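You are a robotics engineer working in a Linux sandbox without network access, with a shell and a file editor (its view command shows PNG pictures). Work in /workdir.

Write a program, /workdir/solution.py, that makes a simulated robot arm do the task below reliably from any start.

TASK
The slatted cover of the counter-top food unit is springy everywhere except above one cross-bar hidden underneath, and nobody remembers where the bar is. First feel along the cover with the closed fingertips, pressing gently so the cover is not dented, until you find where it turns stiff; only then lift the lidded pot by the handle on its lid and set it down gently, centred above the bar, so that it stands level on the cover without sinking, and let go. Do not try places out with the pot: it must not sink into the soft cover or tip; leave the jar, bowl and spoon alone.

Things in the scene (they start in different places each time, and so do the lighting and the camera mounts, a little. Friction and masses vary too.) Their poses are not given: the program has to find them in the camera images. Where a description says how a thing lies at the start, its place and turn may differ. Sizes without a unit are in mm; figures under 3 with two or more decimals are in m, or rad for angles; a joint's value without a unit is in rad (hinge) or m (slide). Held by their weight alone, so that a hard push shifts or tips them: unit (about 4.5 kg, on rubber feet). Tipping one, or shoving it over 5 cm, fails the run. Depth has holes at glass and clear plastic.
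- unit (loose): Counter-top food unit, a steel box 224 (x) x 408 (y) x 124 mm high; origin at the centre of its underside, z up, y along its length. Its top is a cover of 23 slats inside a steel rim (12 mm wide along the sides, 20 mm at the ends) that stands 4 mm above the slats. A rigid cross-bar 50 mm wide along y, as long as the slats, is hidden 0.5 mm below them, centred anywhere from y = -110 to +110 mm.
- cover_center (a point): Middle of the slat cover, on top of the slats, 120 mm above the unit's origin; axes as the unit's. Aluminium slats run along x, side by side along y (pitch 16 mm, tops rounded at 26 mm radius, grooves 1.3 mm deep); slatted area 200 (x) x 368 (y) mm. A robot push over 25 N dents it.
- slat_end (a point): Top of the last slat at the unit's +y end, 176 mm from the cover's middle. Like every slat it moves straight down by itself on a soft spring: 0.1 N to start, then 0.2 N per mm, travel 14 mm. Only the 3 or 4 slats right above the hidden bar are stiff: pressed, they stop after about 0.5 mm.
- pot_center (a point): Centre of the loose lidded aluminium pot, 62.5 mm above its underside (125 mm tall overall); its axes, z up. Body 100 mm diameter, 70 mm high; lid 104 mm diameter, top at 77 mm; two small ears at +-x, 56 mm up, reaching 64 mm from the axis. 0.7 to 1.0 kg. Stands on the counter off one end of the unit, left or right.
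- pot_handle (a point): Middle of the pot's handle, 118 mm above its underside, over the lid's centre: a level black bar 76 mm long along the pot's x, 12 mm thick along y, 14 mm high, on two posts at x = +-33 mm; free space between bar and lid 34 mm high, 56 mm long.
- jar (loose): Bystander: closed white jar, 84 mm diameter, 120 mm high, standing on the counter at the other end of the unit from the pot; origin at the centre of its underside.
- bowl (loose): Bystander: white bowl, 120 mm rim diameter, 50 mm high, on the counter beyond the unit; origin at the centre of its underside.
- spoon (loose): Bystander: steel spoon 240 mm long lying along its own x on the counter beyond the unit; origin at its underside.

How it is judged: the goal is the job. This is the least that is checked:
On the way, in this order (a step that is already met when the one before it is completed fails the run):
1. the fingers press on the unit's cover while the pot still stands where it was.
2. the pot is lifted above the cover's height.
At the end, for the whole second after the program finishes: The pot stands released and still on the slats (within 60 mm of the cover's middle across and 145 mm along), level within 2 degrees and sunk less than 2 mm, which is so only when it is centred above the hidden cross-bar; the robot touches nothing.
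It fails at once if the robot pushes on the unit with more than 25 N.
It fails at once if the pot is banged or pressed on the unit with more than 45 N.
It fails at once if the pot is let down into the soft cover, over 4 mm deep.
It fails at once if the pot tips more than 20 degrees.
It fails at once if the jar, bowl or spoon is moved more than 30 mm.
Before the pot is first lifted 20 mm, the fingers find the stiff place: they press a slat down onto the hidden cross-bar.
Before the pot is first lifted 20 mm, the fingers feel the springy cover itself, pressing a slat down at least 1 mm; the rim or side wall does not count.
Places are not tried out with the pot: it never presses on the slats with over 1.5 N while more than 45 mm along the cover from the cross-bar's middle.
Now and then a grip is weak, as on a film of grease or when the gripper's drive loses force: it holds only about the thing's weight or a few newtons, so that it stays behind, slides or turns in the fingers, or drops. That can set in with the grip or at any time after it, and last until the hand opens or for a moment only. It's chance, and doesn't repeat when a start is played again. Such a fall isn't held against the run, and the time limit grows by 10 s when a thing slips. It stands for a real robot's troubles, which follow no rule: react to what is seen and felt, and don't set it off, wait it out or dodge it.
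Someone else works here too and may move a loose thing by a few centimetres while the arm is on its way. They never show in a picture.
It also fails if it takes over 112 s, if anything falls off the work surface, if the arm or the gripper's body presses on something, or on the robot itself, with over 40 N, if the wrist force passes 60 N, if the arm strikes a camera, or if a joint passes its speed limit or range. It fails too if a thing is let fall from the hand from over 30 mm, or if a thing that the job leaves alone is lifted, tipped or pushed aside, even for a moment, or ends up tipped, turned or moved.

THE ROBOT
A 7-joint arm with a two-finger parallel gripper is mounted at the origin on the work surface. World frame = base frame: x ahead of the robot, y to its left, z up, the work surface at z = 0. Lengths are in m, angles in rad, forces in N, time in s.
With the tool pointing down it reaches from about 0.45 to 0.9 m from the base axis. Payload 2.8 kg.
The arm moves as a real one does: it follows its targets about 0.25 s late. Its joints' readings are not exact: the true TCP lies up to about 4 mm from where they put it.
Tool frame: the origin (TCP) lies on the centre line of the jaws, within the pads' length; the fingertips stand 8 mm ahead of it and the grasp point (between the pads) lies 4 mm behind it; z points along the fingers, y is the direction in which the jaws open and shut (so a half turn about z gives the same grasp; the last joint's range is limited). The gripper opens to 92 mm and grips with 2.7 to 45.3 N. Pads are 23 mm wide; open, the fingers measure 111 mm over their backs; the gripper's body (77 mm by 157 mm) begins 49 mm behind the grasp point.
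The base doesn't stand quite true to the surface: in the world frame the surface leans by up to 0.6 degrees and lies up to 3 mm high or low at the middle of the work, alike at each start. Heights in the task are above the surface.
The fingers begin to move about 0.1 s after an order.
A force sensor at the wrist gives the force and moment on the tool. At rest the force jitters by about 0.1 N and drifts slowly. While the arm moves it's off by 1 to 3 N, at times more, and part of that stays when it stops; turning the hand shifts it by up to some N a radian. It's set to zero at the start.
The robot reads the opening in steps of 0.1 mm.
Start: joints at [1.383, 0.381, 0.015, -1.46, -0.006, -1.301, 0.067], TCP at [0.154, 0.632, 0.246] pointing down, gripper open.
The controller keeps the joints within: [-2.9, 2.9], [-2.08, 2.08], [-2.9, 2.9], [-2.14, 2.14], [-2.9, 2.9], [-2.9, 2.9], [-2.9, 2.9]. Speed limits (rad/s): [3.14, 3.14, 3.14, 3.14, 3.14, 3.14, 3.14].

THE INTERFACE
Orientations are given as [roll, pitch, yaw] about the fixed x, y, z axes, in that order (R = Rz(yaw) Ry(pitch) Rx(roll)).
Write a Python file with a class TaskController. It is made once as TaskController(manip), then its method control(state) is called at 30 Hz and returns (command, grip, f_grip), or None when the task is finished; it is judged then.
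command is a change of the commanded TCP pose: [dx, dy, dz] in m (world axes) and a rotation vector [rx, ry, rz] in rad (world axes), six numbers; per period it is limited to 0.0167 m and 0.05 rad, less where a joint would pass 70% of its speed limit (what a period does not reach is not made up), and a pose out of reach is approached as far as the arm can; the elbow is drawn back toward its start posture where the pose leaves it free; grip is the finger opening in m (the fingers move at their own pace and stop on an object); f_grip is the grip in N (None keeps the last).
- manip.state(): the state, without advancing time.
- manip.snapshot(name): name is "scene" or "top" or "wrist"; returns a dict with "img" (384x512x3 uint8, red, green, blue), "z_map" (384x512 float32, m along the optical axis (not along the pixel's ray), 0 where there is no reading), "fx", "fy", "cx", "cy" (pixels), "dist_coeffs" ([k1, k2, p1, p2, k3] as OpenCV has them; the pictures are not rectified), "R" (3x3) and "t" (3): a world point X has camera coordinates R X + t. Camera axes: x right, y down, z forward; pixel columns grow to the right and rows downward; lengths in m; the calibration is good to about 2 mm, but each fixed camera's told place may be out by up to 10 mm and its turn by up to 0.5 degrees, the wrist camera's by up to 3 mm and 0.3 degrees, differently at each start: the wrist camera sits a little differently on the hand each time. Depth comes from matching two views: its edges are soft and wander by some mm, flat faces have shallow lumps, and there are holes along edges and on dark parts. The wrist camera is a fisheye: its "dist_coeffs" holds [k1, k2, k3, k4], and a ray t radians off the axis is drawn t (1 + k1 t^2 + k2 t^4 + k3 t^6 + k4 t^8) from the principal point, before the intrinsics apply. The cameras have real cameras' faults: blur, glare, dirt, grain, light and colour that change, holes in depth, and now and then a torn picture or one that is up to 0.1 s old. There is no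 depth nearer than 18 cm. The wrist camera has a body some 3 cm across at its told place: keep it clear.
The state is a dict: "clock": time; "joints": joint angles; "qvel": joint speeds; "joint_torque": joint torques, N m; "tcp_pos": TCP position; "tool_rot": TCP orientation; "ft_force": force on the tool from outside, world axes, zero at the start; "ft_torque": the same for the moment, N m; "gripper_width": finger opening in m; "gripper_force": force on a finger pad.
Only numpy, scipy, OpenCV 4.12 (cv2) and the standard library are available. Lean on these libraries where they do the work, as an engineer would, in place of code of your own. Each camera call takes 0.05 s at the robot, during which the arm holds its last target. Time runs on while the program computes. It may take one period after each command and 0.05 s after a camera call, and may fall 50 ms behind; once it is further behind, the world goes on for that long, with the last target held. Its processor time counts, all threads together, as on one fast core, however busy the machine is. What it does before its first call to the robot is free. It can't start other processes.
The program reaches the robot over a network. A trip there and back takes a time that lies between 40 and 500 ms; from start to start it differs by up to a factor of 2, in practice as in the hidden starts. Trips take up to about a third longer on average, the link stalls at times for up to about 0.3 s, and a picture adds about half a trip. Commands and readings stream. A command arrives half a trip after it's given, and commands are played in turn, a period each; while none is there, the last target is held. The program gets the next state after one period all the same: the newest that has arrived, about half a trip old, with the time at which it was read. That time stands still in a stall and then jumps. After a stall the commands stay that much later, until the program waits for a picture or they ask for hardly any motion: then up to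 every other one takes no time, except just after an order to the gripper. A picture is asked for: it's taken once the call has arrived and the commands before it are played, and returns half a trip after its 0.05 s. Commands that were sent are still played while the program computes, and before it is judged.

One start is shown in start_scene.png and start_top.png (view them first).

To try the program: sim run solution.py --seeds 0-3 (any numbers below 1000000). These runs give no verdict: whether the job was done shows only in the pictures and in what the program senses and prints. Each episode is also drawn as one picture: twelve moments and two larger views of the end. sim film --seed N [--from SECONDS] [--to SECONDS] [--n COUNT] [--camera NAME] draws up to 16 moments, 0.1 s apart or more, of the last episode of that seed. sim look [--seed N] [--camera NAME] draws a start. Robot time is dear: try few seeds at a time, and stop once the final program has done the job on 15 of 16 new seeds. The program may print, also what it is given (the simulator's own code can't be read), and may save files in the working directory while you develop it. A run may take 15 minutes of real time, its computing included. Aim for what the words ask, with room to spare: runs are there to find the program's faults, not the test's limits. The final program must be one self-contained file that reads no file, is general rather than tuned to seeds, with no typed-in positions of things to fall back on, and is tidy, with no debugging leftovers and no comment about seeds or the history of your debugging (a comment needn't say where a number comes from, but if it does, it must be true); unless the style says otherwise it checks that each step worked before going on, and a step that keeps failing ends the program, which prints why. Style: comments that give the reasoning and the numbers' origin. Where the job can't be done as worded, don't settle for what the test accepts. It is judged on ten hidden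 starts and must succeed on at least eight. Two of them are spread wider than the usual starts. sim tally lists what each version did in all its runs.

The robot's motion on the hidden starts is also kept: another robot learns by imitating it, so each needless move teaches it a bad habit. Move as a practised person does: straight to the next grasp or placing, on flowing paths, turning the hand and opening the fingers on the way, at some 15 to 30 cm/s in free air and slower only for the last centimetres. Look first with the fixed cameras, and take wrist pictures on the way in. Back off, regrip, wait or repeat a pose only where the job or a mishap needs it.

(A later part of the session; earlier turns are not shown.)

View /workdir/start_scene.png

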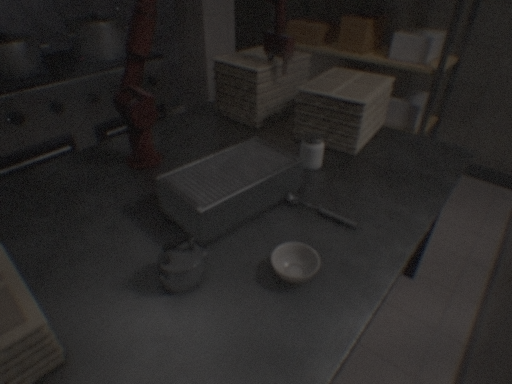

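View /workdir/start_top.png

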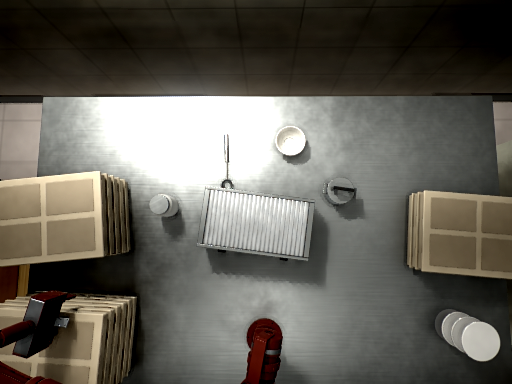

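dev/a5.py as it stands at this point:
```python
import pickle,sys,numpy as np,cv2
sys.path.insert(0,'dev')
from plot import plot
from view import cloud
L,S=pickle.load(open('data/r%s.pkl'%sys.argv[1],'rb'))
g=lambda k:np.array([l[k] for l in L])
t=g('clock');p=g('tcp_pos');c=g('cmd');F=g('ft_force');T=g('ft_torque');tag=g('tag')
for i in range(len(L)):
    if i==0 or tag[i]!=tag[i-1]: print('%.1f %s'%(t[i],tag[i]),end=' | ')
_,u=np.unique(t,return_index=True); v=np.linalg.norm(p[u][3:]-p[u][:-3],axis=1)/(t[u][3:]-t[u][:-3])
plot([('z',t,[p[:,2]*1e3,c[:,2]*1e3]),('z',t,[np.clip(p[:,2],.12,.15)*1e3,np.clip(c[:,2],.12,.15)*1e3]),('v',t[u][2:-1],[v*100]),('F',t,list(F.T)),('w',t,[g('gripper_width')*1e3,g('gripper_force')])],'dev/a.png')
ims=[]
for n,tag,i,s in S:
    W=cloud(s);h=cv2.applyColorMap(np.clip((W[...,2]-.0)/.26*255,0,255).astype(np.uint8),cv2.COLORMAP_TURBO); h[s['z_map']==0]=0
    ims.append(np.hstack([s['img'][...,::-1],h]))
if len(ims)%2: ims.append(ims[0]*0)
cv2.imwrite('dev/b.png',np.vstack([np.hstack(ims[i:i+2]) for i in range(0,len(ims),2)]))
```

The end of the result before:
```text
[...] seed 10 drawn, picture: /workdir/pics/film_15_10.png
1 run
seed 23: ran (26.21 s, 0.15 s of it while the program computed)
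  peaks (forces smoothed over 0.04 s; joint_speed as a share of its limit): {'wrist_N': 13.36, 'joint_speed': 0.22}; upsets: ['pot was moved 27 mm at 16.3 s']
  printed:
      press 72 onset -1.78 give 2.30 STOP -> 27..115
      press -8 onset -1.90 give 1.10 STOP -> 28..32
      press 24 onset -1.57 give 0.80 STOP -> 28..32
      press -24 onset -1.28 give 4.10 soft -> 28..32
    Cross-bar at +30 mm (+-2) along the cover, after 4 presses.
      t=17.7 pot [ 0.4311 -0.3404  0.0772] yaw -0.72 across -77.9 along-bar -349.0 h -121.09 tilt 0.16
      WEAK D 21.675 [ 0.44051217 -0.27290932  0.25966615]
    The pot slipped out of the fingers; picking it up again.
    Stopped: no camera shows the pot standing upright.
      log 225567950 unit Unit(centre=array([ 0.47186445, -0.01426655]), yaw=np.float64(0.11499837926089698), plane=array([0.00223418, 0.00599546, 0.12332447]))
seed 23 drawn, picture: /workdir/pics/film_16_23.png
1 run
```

```bash
cd /workdir; sim film --seed 23 --from 21.4 --to 23.2 --n 12; python3 dev/a5.py 225567950; ls -t pics | head -2
```

View /workdir/pics/film_16_23.png

View /workdir/dev/b.png

```text
picture: /workdir/pics/part_0_23.png
0.0 find_bar/approach_cover/move | 3.4 find_bar/approach_cover/look/wait | 4.1 find_bar/press/move | 4.8 find_bar/press | 7.4 find_bar/press/move | 8.5 find_bar/press | 9.9 find_bar/press/move | 10.8 find_bar/press | 12.0 find_bar/press/move | 13.0 find_bar/press | 15.0 inspect_pot/move | 16.9 inspect_pot/look/wait | 17.7 transfer/grip/move | 18.7 transfer/grip/look/wait | 19.3 transfer/grip/wait | 19.9 transfer/carry/move | 22.0 transfer/let_go/wait | 22.4 inspect_pot/move | 23.4 inspect_pot/look/wait | 23.6  | part_0_23.png
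film_16_23.png
```

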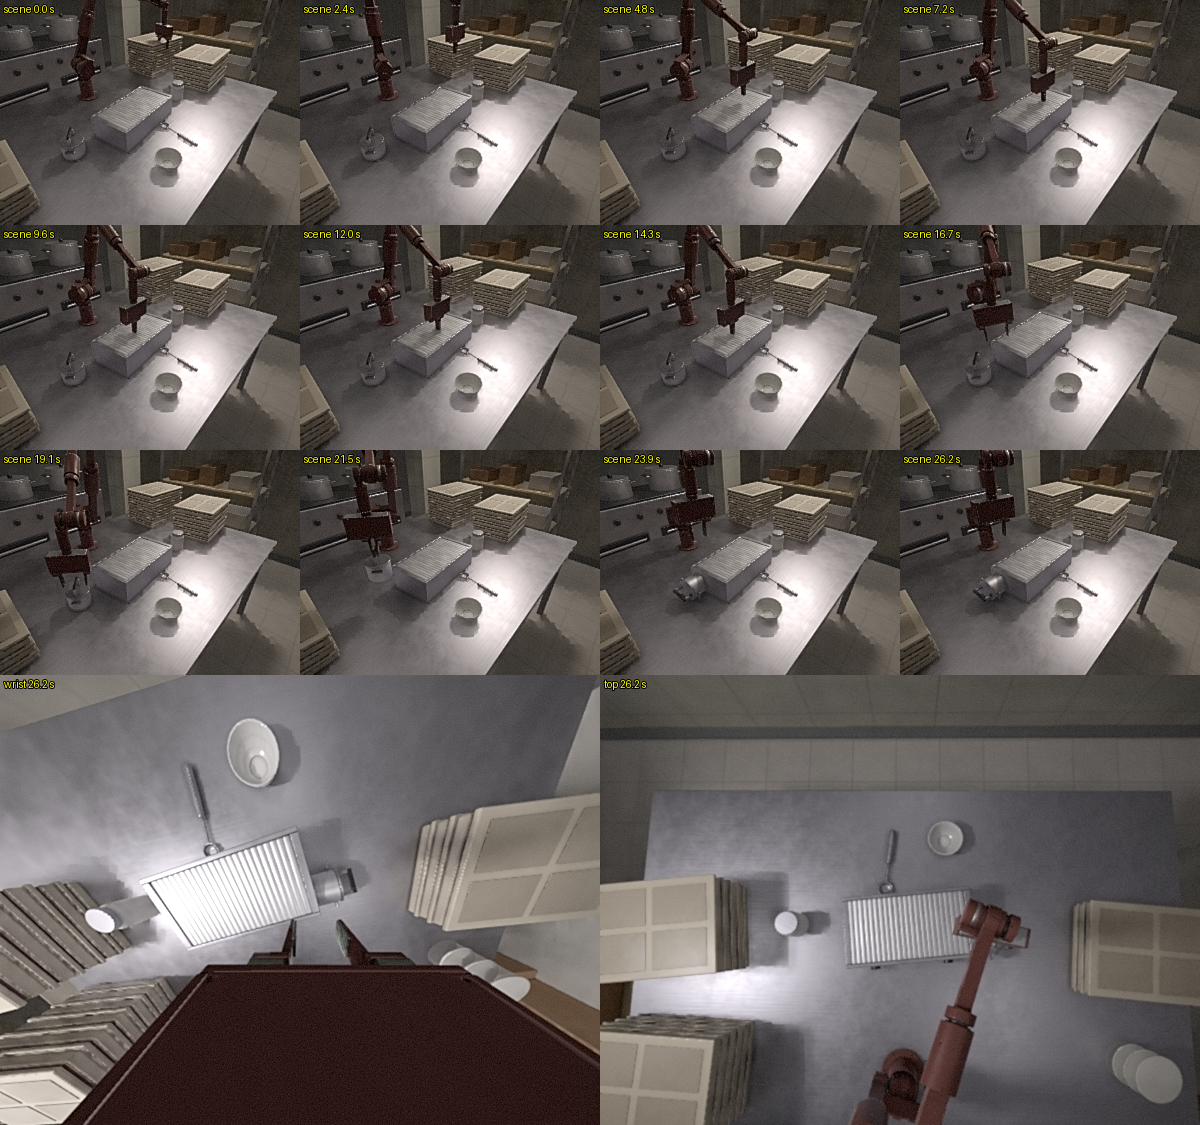

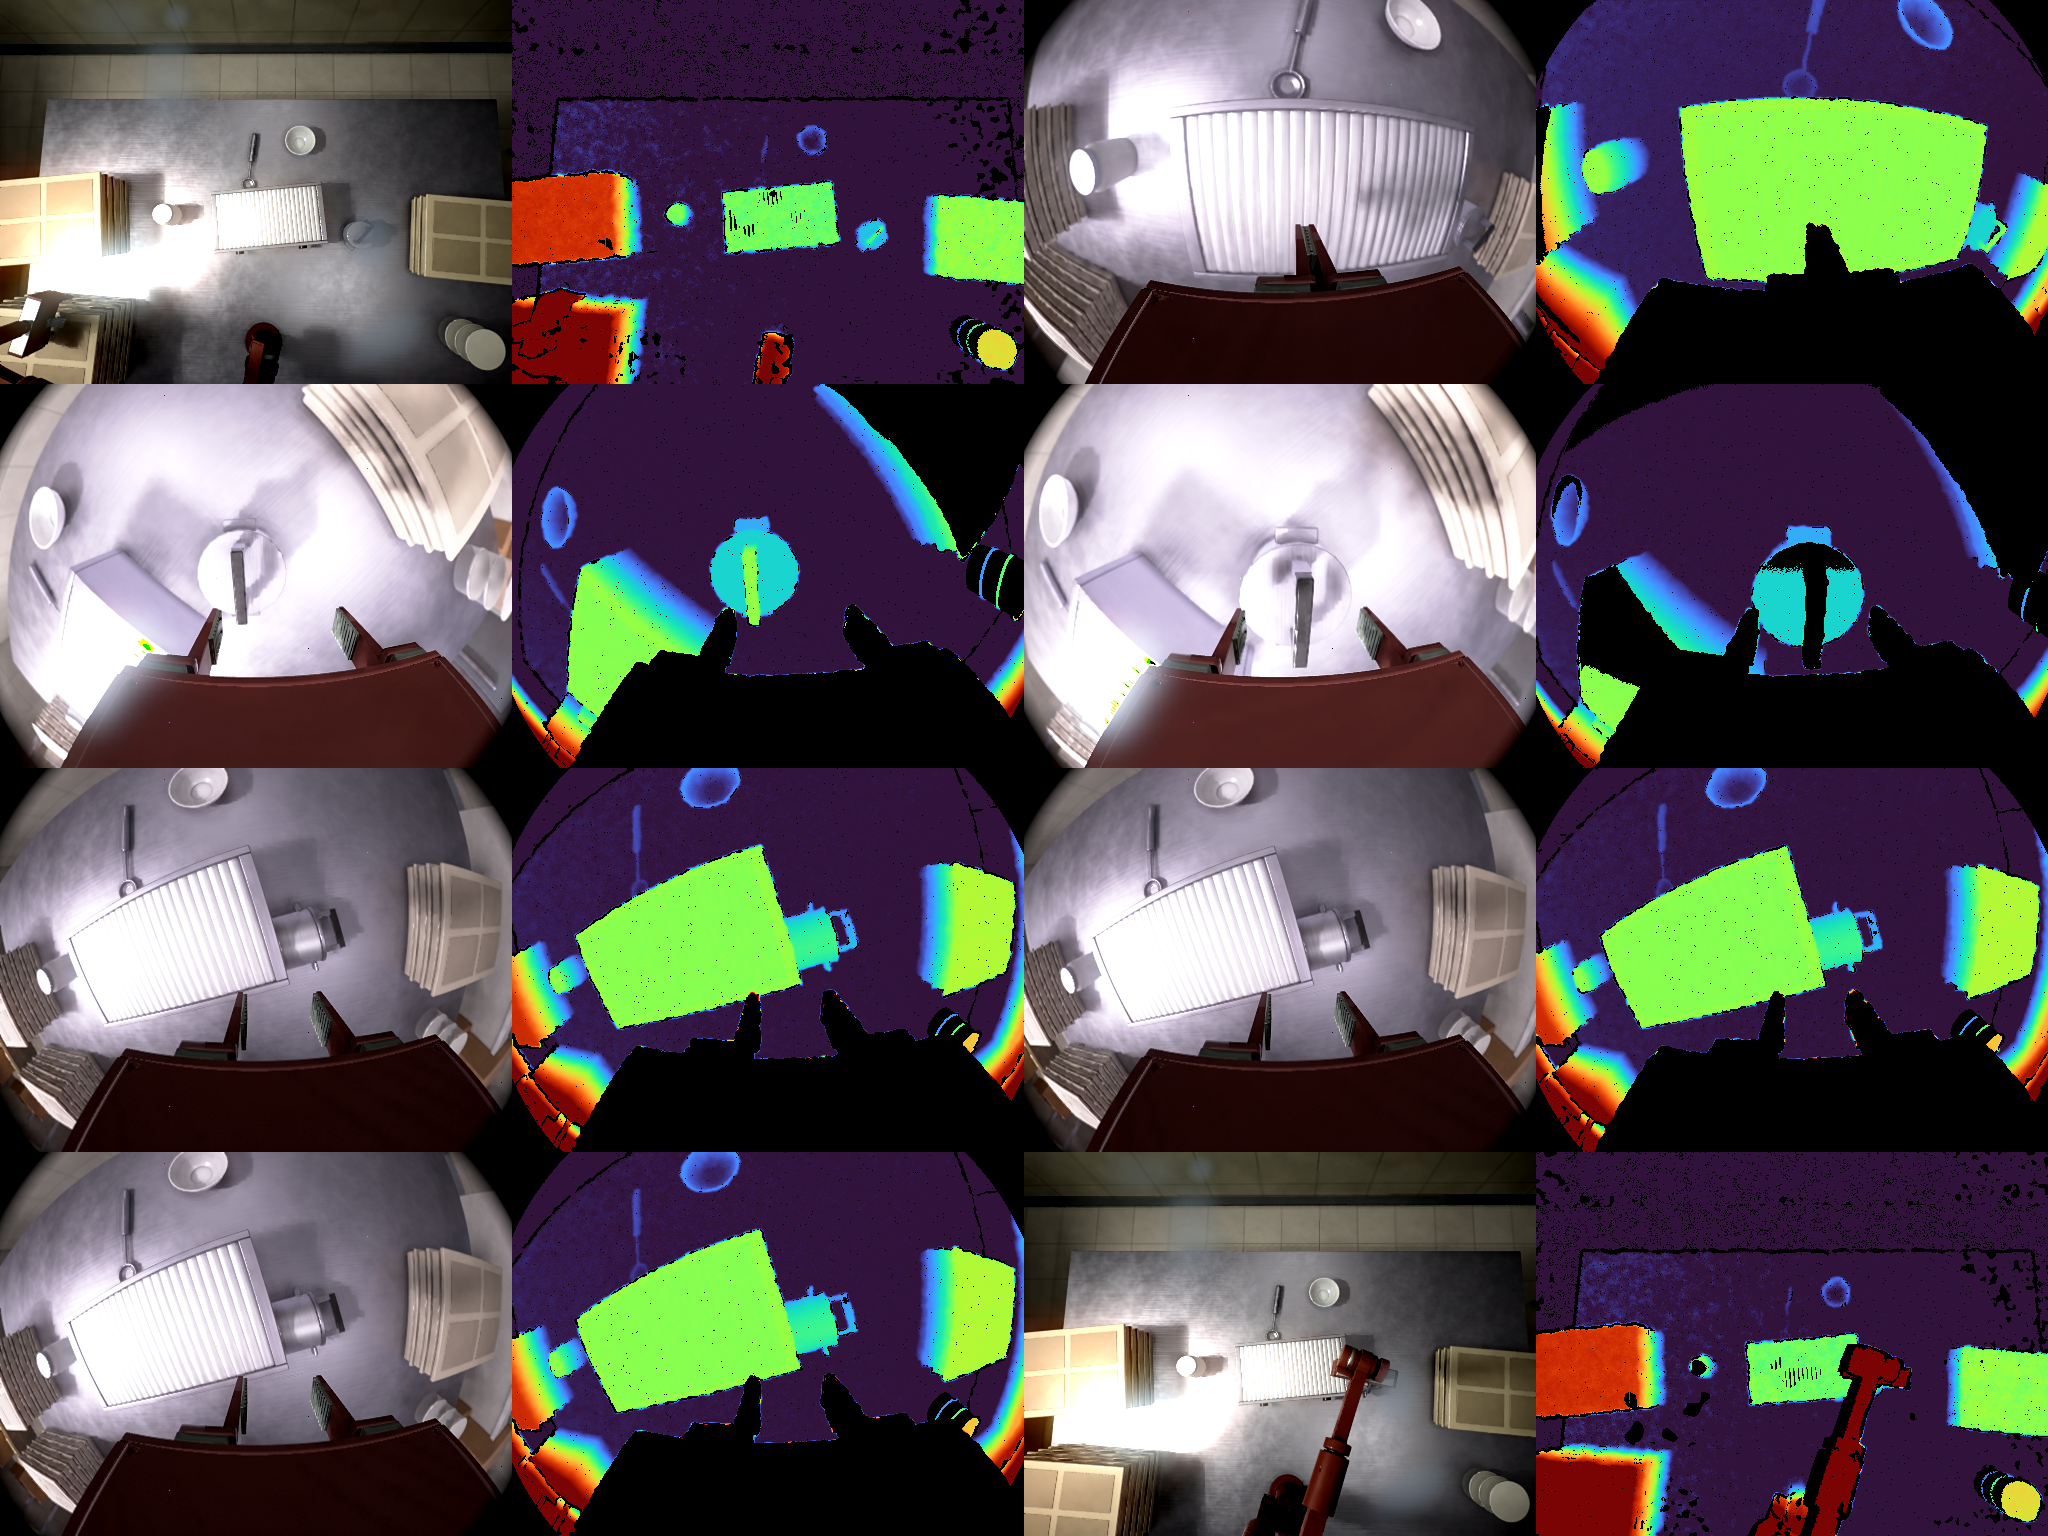

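```bash
cd /workdir; python3 - <<'E'
import pickle,numpy as np
np.set_printoptions(precision=3,suppress=True)
for k,tm,pot in (('225393808',21.7,(.43,-.439)),('225461050',None,0),('225523121',None,0),('225567950',16.3,(.431,-.34))):
    L,S=pickle.load(open('data/r%s.pkl'%k,'rb')); g=lambda k:np.array([l[k] for l in L])
    q=np.abs(g('qvel')); i=np.argmax(q.max(1)); print(k,L[i]['clock'],L[i]['tag'],q[i])
    if tm: i=np.argmin(abs(g('clock')-tm)); print('  upset',L[i]['tcp_pos'],np.linalg.norm(L[i]['tcp_pos']-[*pot,0]))
    t=g('clock'); tag=g('tag'); w=[(round(t[tag==x][-1]-t[tag==x][0],2),int((tag==x).sum()),x) for x in set(tag) if 'look' in x]; print(w)
E
python3 dev/a5.py 225461050
```

View /workdir/dev/a.png

```text
225393808 21.7917 inspect_pot/move [0.419 0.058 0.05  0.078 0.024 0.019 0.709]
  upset [ 0.532 -0.238  0.173] 0.28428945083106444
[(np.float64(4.86), 12, np.str_('transfer/grip/look/wait')), (np.float64(0.73), 8, np.str_('find_bar/approach_cover/look/wait')), (np.float64(14.99), 18, np.str_('inspect_pot/look/wait')), (np.float64(0.16), 6, np.str_('transfer/set_down/look/wait'))]
225461050 23.2583 inspect_pot/look/wait [0.409 0.001 0.093 0.    0.025 0.003 0.994]
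[(np.float64(6.1), 12, np.str_('transfer/grip/look/wait')), (np.float64(0.2), 7, np.str_('find_bar/approach_cover/look/wait')), (np.float64(15.28), 19, np.str_('inspect_pot/look/wait')), (np.float64(0.17), 6, np.str_('transfer/set_down/look/wait'))]
225523121 24.75 transfer/carry/move [0.022 0.017 0.084 0.066 0.01  0.112 0.73 ]
[(np.float64(8.01), 12, np.str_('transfer/grip/look/wait')), (np.float64(0.72), 10, np.str_('find_bar/approach_cover/look/wait')), (np.float64(16.05), 19, np.str_('inspect_pot/look/wait')), (np.float64(0.17), 6, np.str_('transfer/set_down/look/wait'))]
225567950 3.2833 find_bar/approach_cover/move [0.457 0.228 0.172 0.001 0.124 0.171 0.683]
  upset [ 0.46  -0.12   0.172] 0.2808268961362366
[(np.float64(0.58), 9, np.str_('transfer/grip/look/wait')), (np.float64(0.19), 7, np.str_('find_bar/approach_cover/look/wait')), (np.float64(6.65), 17, np.str_('inspect_pot/look/wait'))]
0.0 find_bar/approach_cover/move | 3.7 find_bar/approach_cover/look/wait | 4.4 find_bar/press/move | 5.2 find_bar/press | 8.0 find_bar/press/move | 9.2 find_bar/press | 11.1 find_bar/press/move | 12.4 find_bar/press | 13.7 find_bar/press/move | 14.7 find_bar/press | 16.4 find_bar/press/move | 17.3 find_bar/press | 19.3 find_bar/press/move | 20.1 find_bar/press | 21.5 inspect_pot/move | 23.3 inspect_pot/look/wait | 23.9 transfer/grip/move | 24.8 transfer/grip/look/wait | 24.9 transfer/grip/wait | 26.1 transfer/carry/move | 27.5 transfer/let_go/wait | 27.9 inspect_pot/move | 29.1 inspect_pot/look/wait | 29.3 transfer/grip/move | 30.7 transfer/grip/look/wait | 30.9 transfer/grip/wait | 31.9 transfer/carry/move | 34.5 transfer/set_down/look/wait | 34.7 transfer/set_down/move | 36.0 transfer/set_down | 37.2 transfer/let_go/wait | 37.6 inspect_pot/move | 38.4 inspect_pot/look/wait | 38.6  |
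```

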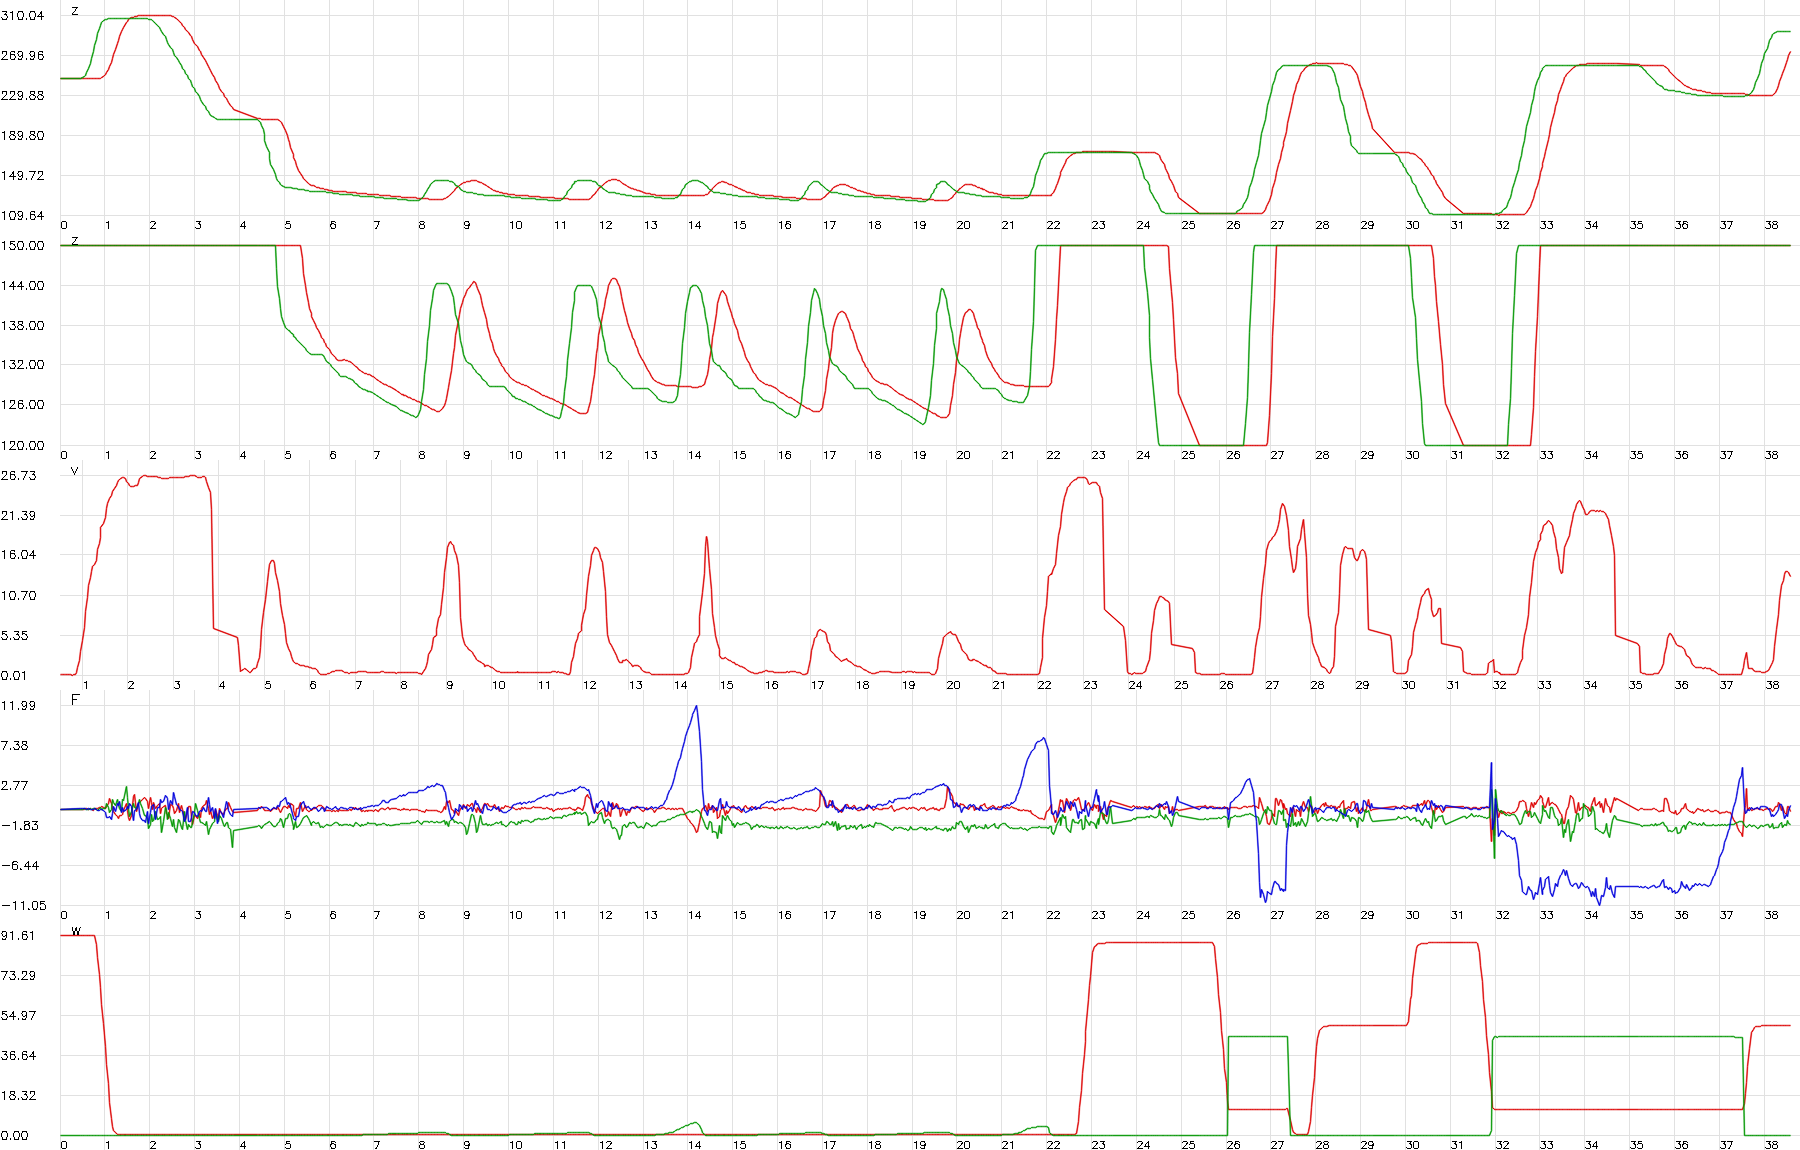

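```bash
cd /workdir; python3 - <<'E'
import pickle,numpy as np,glob
np.set_printoptions(precision=3,suppress=True,linewidth=200)
for f in sorted(glob.glob('data/r*.pkl')):
    L,S=pickle.load(open(f,'rb')); g=lambda k:np.array([l[k] for l in L]); w=g('gripper_width'); gf=g('gripper_force')
    for i in np.where((w[1:]<.0135)&(w[:-1]>=.0135)&(g('clock')[1:]>5))[0]:
        print(f)
        for j in range(i-1,i+5): print('   %.2f w%.1f gf%.1f'%(L[j]['clock'],w[j]*1e3,gf[j]),L[j]['qvel'],L[j]['ft_force'],(L[j]['tcp_pos']-L[i-1]['tcp_pos'])*1e3,'%.3f'%(L[j]['tool_rot'][2]))
E
```

```text
data/r225180580.pkl
   19.70 w30.6 gf0.0 [-0.035 -0.009  0.046 -0.01  -0.027  0.001  0.021] [ 6.176  1.427 -0.253] [0. 0. 0.] -1.023
   19.74 w20.0 gf0.0 [-0.036 -0.015  0.047 -0.008 -0.028  0.003  0.021] [ 5.999  1.575 -0.08 ] [-0.009 -0.009  0.026] -1.023
   19.77 w11.8 gf30.6 [ 0.008 -0.038  0.079 -0.019 -0.164  0.031  0.256] [9.962 2.135 0.496] [1.62  0.631 0.633] -1.020
   19.81 w11.7 gf45.0 [-0.042  0.004  0.075  0.01  -0.111  0.017 -0.099] [ 9.868  2.421 -6.339] [1.677 1.24  0.118] -1.020
   19.84 w11.7 gf45.0 [-0.032 -0.016  0.043 -0.014 -0.033 -0.004  0.027] [ 8.014  2.082 -2.152] [1.606 1.179 0.136] -1.018
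   19.88 w11.7 gf45.0 [-0.035 -0.012  0.043 -0.009 -0.026  0.     0.026] [ 8.333  1.99  -2.159] [1.502 1.099 0.182] -1.018
data/r225186024.pkl
   23.48 w30.6 gf0.0 [ 0.02   0.004 -0.026  0.     0.014 -0.    -0.01 ] [2.099 1.677 0.104] [0. 0. 0.] -0.018
   23.53 w15.7 gf3.5 [ 0.022  0.007 -0.013  0.006 -0.178 -0.278  0.124] [ 2.537  3.831 -0.091] [-0.123 -0.227 -0.128] -0.018
   23.57 w11.7 gf45.0 [ 0.005  0.017 -0.098  0.023  0.213  0.023 -0.169] [ 4.763 -0.111 -3.282] [-0.267 -2.245 -0.25 ] -0.018
   23.60 w11.7 gf45.0 [-0.009 -0.001 -0.04   0.011  0.114  0.018 -0.029] [0.246 2.018 3.099] [-0.246 -2.271 -0.265] -0.019
   23.62 w11.7 gf45.0 [ 0.035  0.    -0.023 -0.007 -0.025 -0.007  0.003] [-0.103  1.425  2.223] [-0.26  -2.264 -0.26 ] -0.019
   23.65 w11.7 gf45.0 [ 0.039  0.    -0.039  0.001 -0.     0.013  0.005] [ 2.072 -0.359  1.533] [-0.274 -2.234 -0.258] -0.019
data/r225186441.pkl
   24.88 w28.4 gf0.0 [-0.034 -0.016  0.046 -0.008 -0.028  0.002  0.021] [-2.118  3.026 -0.002] [0. 0. 0.] -0.462
   24.93 w17.8 gf0.0 [-0.033 -0.016  0.046 -0.008 -0.026  0.002  0.022] [-1.968  3.085  0.11 ] [ 0.02  -0.038  0.151] -0.462
   24.96 w11.7 gf45.0 [-0.008 -0.008  0.035 -0.034 -0.031  0.063  0.015] [-1.697  2.844 -1.626] [0.221 0.271 0.249] -0.461
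   24.99 w11.7 gf45.0 [-0.04  -0.016  0.045 -0.013 -0.014  0.008  0.007] [-1.37   3.403 -1.464] [0.136 0.229 0.117] -0.461
   25.02 w11.7 gf45.0 [-0.034 -0.012  0.049 -0.01  -0.034  0.004  0.025] [-1.146  3.068 -1.826] [0.139 0.229 0.132] -0.461
   25.05 w11.7 gf45.0 [-0.036 -0.012  0.049 -0.01  -0.027  0.005  0.021] [-1.073  2.902 -2.159] [0.135 0.217 0.131] -0.461
data/r225190154.pkl
   25.73 w28.4 gf0.0 [ 0.031  0.005 -0.039 -0.     0.018 -0.001 -0.014] [0.201 1.763 0.119] [0. 0. 0.] 0.347
   25.77 w17.8 gf0.0 [ 0.031  0.005 -0.04   0.     0.02   0.001 -0.014] [0.047 1.518 0.038] [-0.105 -0.122 -0.111] 0.347
   25.82 w11.7 gf45.0 [ 0.035  0.019 -0.018  0.017 -0.036 -0.012 -0.121] [ 0.99   4.93  -6.517] [-0.534  0.86  -0.23 ] 0.344
   25.85 w11.7 gf45.0 [ 0.035  0.003 -0.045  0.004  0.015 -0.001 -0.032] [ 0.91   3.894 -0.141] [-0.509  0.89  -0.288] 0.345
   25.88 w11.7 gf45.0 [ 0.034  0.006 -0.046  0.01   0.023  0.001 -0.017] [ 0.894  3.966 -0.465] [-0.497  0.853 -0.274] 0.345
   25.92 w11.7 gf45.0 [ 0.035  0.007 -0.045  0.009  0.021  0.    -0.018] [ 0.811  4.011 -0.632] [-0.502  0.875 -0.28 ] 0.345
data/r225393808.pkl
   25.08 w24.3 gf0.0 [-0.012 -0.     0.016 -0.003 -0.008  0.     0.006] [ 5.734 -1.519 -0.113] [0. 0. 0.] 0.332
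   25.12 w13.8 gf45.0 [-0.008 -0.001  0.014  0.009 -0.138  0.139 -0.078] [ 6.143 -2.208  1.441] [ 0.032 -0.176 -0.081] 0.333
   25.16 w12.4 gf45.0 [-0.032 -0.007  0.021 -0.     0.01   0.009 -0.046] [ 7.662 -2.978  0.441] [ 0.117 -0.755  0.079] 0.333
   25.18 w12.4 gf45.0 [-0.008  0.002  0.017  0.002 -0.018 -0.006 -0.012] [ 7.177 -2.221  2.196] [ 0.145 -0.758  0.06 ] 0.333
   25.23 w12.4 gf45.0 [-0.013  0.002  0.013  0.003 -0.005 -0.006  0.008] [ 6.261 -2.671  2.007] [ 0.156 -0.766  0.063] 0.333
   25.26 w12.4 gf45.0 [-0.012 -0.001  0.015  0.    -0.002 -0.006  0.008] [ 6.237 -2.332  2.333] [ 0.171 -0.751  0.037] 0.333
data/r225393808.pkl
   29.57 w26.3 gf0.0 [-0.006 -0.     0.005  0.001 -0.004  0.     0.002] [ 5.943 -1.809 -0.246] [0. 0. 0.] 0.297
   29.61 w17.8 gf0.0 [-0.005  0.001  0.005 -0.002 -0.004  0.001  0.003] [ 5.814 -1.682 -0.158] [-0.     0.003 -0.02 ] 0.297
   29.67 w11.7 gf45.0 [-0.048 -0.001  0.027  0.01   0.046 -0.003 -0.003] [ 7.898 -2.988 -1.287] [-0.149 -0.784 -0.049] 0.298
   29.69 w11.7 gf45.0 [-0.001 -0.002  0.013 -0.004 -0.012 -0.004  0.004] [ 8.082 -1.959 -0.607] [-0.164 -0.863 -0.062] 0.298
   29.73 w11.7 gf45.0 [ 0.009 -0.    -0.001 -0.001 -0.019 -0.001  0.016] [ 6.352 -4.021 -1.301] [-0.056 -0.751 -0.076] 0.298
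   29.76 w11.7 gf45.0 [-0.016  0.     0.006  0.003  0.014  0.001 -0.018] [ 7.023 -3.233 -1.409] [-0.096 -0.802 -0.083] 0.298
data/r225461050.pkl
   26.00 w24.1 gf0.0 [-0.008 -0.     0.01  -0.002 -0.008 -0.     0.005] [ 0.069 -1.007  0.18 ] [0. 0. 0.] 0.699
   26.03 w15.7 gf0.0 [-0.008 -0.001  0.01  -0.002 -0.007  0.001  0.005] [ 0.18  -1.083  0.076] [-0.03  -0.014 -0.033] 0.699
   26.06 w11.7 gf44.9 [-0.001  0.002  0.004 -0.012 -0.051 -0.008  0.588] [ 0.008 -2.178 -1.173] [-0.157 -0.004 -0.027] 0.698
   26.11 w11.7 gf44.9 [-0.009 -0.     0.009  0.001 -0.004 -0.004  0.002] [ 0.125 -1.024  0.775] [-0.194  0.033 -0.056] 0.696
   26.14 w11.7 gf44.9 [-0.009  0.     0.01   0.    -0.006 -0.004  0.006] [ 0.126 -0.934  0.861] [-0.196  0.028 -0.05 ] 0.696
   26.18 w11.7 gf44.9 [-0.009  0.     0.011  0.    -0.006 -0.003  0.005] [ 0.2   -0.907  1.028] [-0.197  0.028 -0.058] 0.696
data/r225461050.pkl
   31.88 w28.4 gf0.0 [ 0.002  0.    -0.001  0.001  0.001 -0.     0.001] [ 0.198 -0.921  0.13 ] [0. 0. 0.] 0.822
   31.92 w20.0 gf2.1 [ 0.006 -0.005 -0.005 -0.01   0.049 -0.161  0.363] [-3.686  2.246  5.338] [-0.232  0.263  0.002] 0.820
   31.95 w12.6 gf43.2 [-0.012  0.018 -0.008 -0.001  0.123  0.018 -0.397] [-1.081  1.176 -2.377] [-0.938  1.099 -0.418] 0.811
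   31.98 w11.7 gf44.9 [-0.058  0.014 -0.035  0.028  0.102  0.043  0.099] [-3.028 -5.749 -1.218] [-1.415 -0.654 -0.96 ] 0.830
   32.02 w11.7 gf44.9 [-0.04  -0.003 -0.017  0.004  0.053 -0.034  0.025] [0.512 2.302 1.175] [-1.315 -0.723 -1.016] 0.814
   32.05 w11.7 gf44.9 [ 0.033  0.004 -0.002 -0.01  -0.026 -0.019 -0.008] [-0.248  0.161 -1.053] [-1.272 -0.879 -0.99 ] 0.820
data/r225523121.pkl
   24.72 w20.0 gf0.0 [ 0.02   0.003 -0.027 -0.     0.014 -0.001 -0.009] [2.45  1.687 0.088] [0. 0. 0.] -0.034
   24.73 w17.8 gf2.7 [ 0.021  0.007 -0.012  0.004 -0.116 -0.146 -0.089] [ 2.787  3.585 -0.294] [-0.008 -0.077  0.007] -0.034
   24.75 w11.8 gf31.5 [ 0.022 -0.017 -0.084 -0.066 -0.01   0.112 -0.73 ] [-0.246 -5.65   4.921] [-0.288 -2.45   0.003] -0.029
   24.81 w11.7 gf44.9 [ 0.004 -0.003 -0.027  0.003  0.014  0.007 -0.049] [-2.034 -0.334  6.751] [-0.285 -2.675 -0.17 ] -0.036
   24.84 w11.7 gf44.9 [ 0.048  0.004 -0.033 -0.    -0.03  -0.007  0.007] [-0.653 -1.172  3.831] [-0.385 -2.579 -0.171] -0.036
   24.88 w11.7 gf44.9 [ 0.025  0.001 -0.032  0.001  0.005  0.01  -0.002] [ 0.851 -1.43   2.141] [-0.39  -2.5   -0.128] -0.036
data/r225523121.pkl
   32.54 w22.1 gf0.0 [-0.006  0.     0.009 -0.001 -0.     0.     0.002] [ 1.988  1.651 -0.022] [0. 0. 0.] 0.035
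   32.57 w15.7 gf0.1 [-0.013  0.001 -0.007  0.002 -0.018 -0.042 -0.214] [ 2.457 -0.878  0.233] [-0.058 -0.355  0.018] 0.037
   32.60 w11.7 gf44.7 [-0.023  0.002  0.002  0.001  0.018 -0.041  0.45 ] [ 2.119 -0.597  0.428] [-0.412 -0.58  -0.019] 0.037
   32.64 w11.7 gf44.7 [-0.031 -0.     0.01   0.001  0.014 -0.001 -0.03 ] [1.927 1.669 0.126] [-0.39  -0.948 -0.043] 0.036
   32.67 w11.7 gf44.7 [-0.02  -0.001  0.008  0.001  0.004 -0.002 -0.014] [1.948 1.828 0.121] [-0.365 -1.158 -0.031] 0.036
   32.68 w11.7 gf44.7 [-0.012  0.001  0.01   0.     0.    -0.002  0.007] [2.012 1.958 0.218] [-0.365 -1.227 -0.041] 0.036
data/r225567950.pkl
   19.78 w34.9 gf0.0 [-0.052 -0.02   0.063 -0.011 -0.03   0.002  0.025] [-7.326 -7.91   0.051] [0. 0. 0.] -0.715
   19.84 w20.0 gf0.0 [-0.052 -0.018  0.063 -0.01  -0.03   0.004  0.024] [-7.567 -7.925 -0.03 ] [ 0.023 -0.009  0.126] -0.715
   19.88 w11.8 gf29.4 [-0.002 -0.031  0.101  0.007 -0.274 -0.044  0.236] [-5.071 -4.455  0.444] [0.617 0.631 0.392] -0.712
   19.91 w11.7 gf45.0 [-0.061 -0.001  0.079  0.006 -0.107  0.024  0.117] [-4.915 -6.736 -8.461] [0.834 0.719 0.006] -0.710
   19.94 w11.7 gf45.0 [-0.045 -0.018  0.062 -0.014 -0.039  0.005  0.036] [-5.818 -7.313 -1.957] [ 0.785  0.737 -0.027] -0.711
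   19.97 w11.7 gf45.0 [-0.049 -0.012  0.06  -0.007 -0.031 -0.002  0.032] [-5.623 -7.444 -1.539] [ 0.796  0.724 -0.015] -0.711
```

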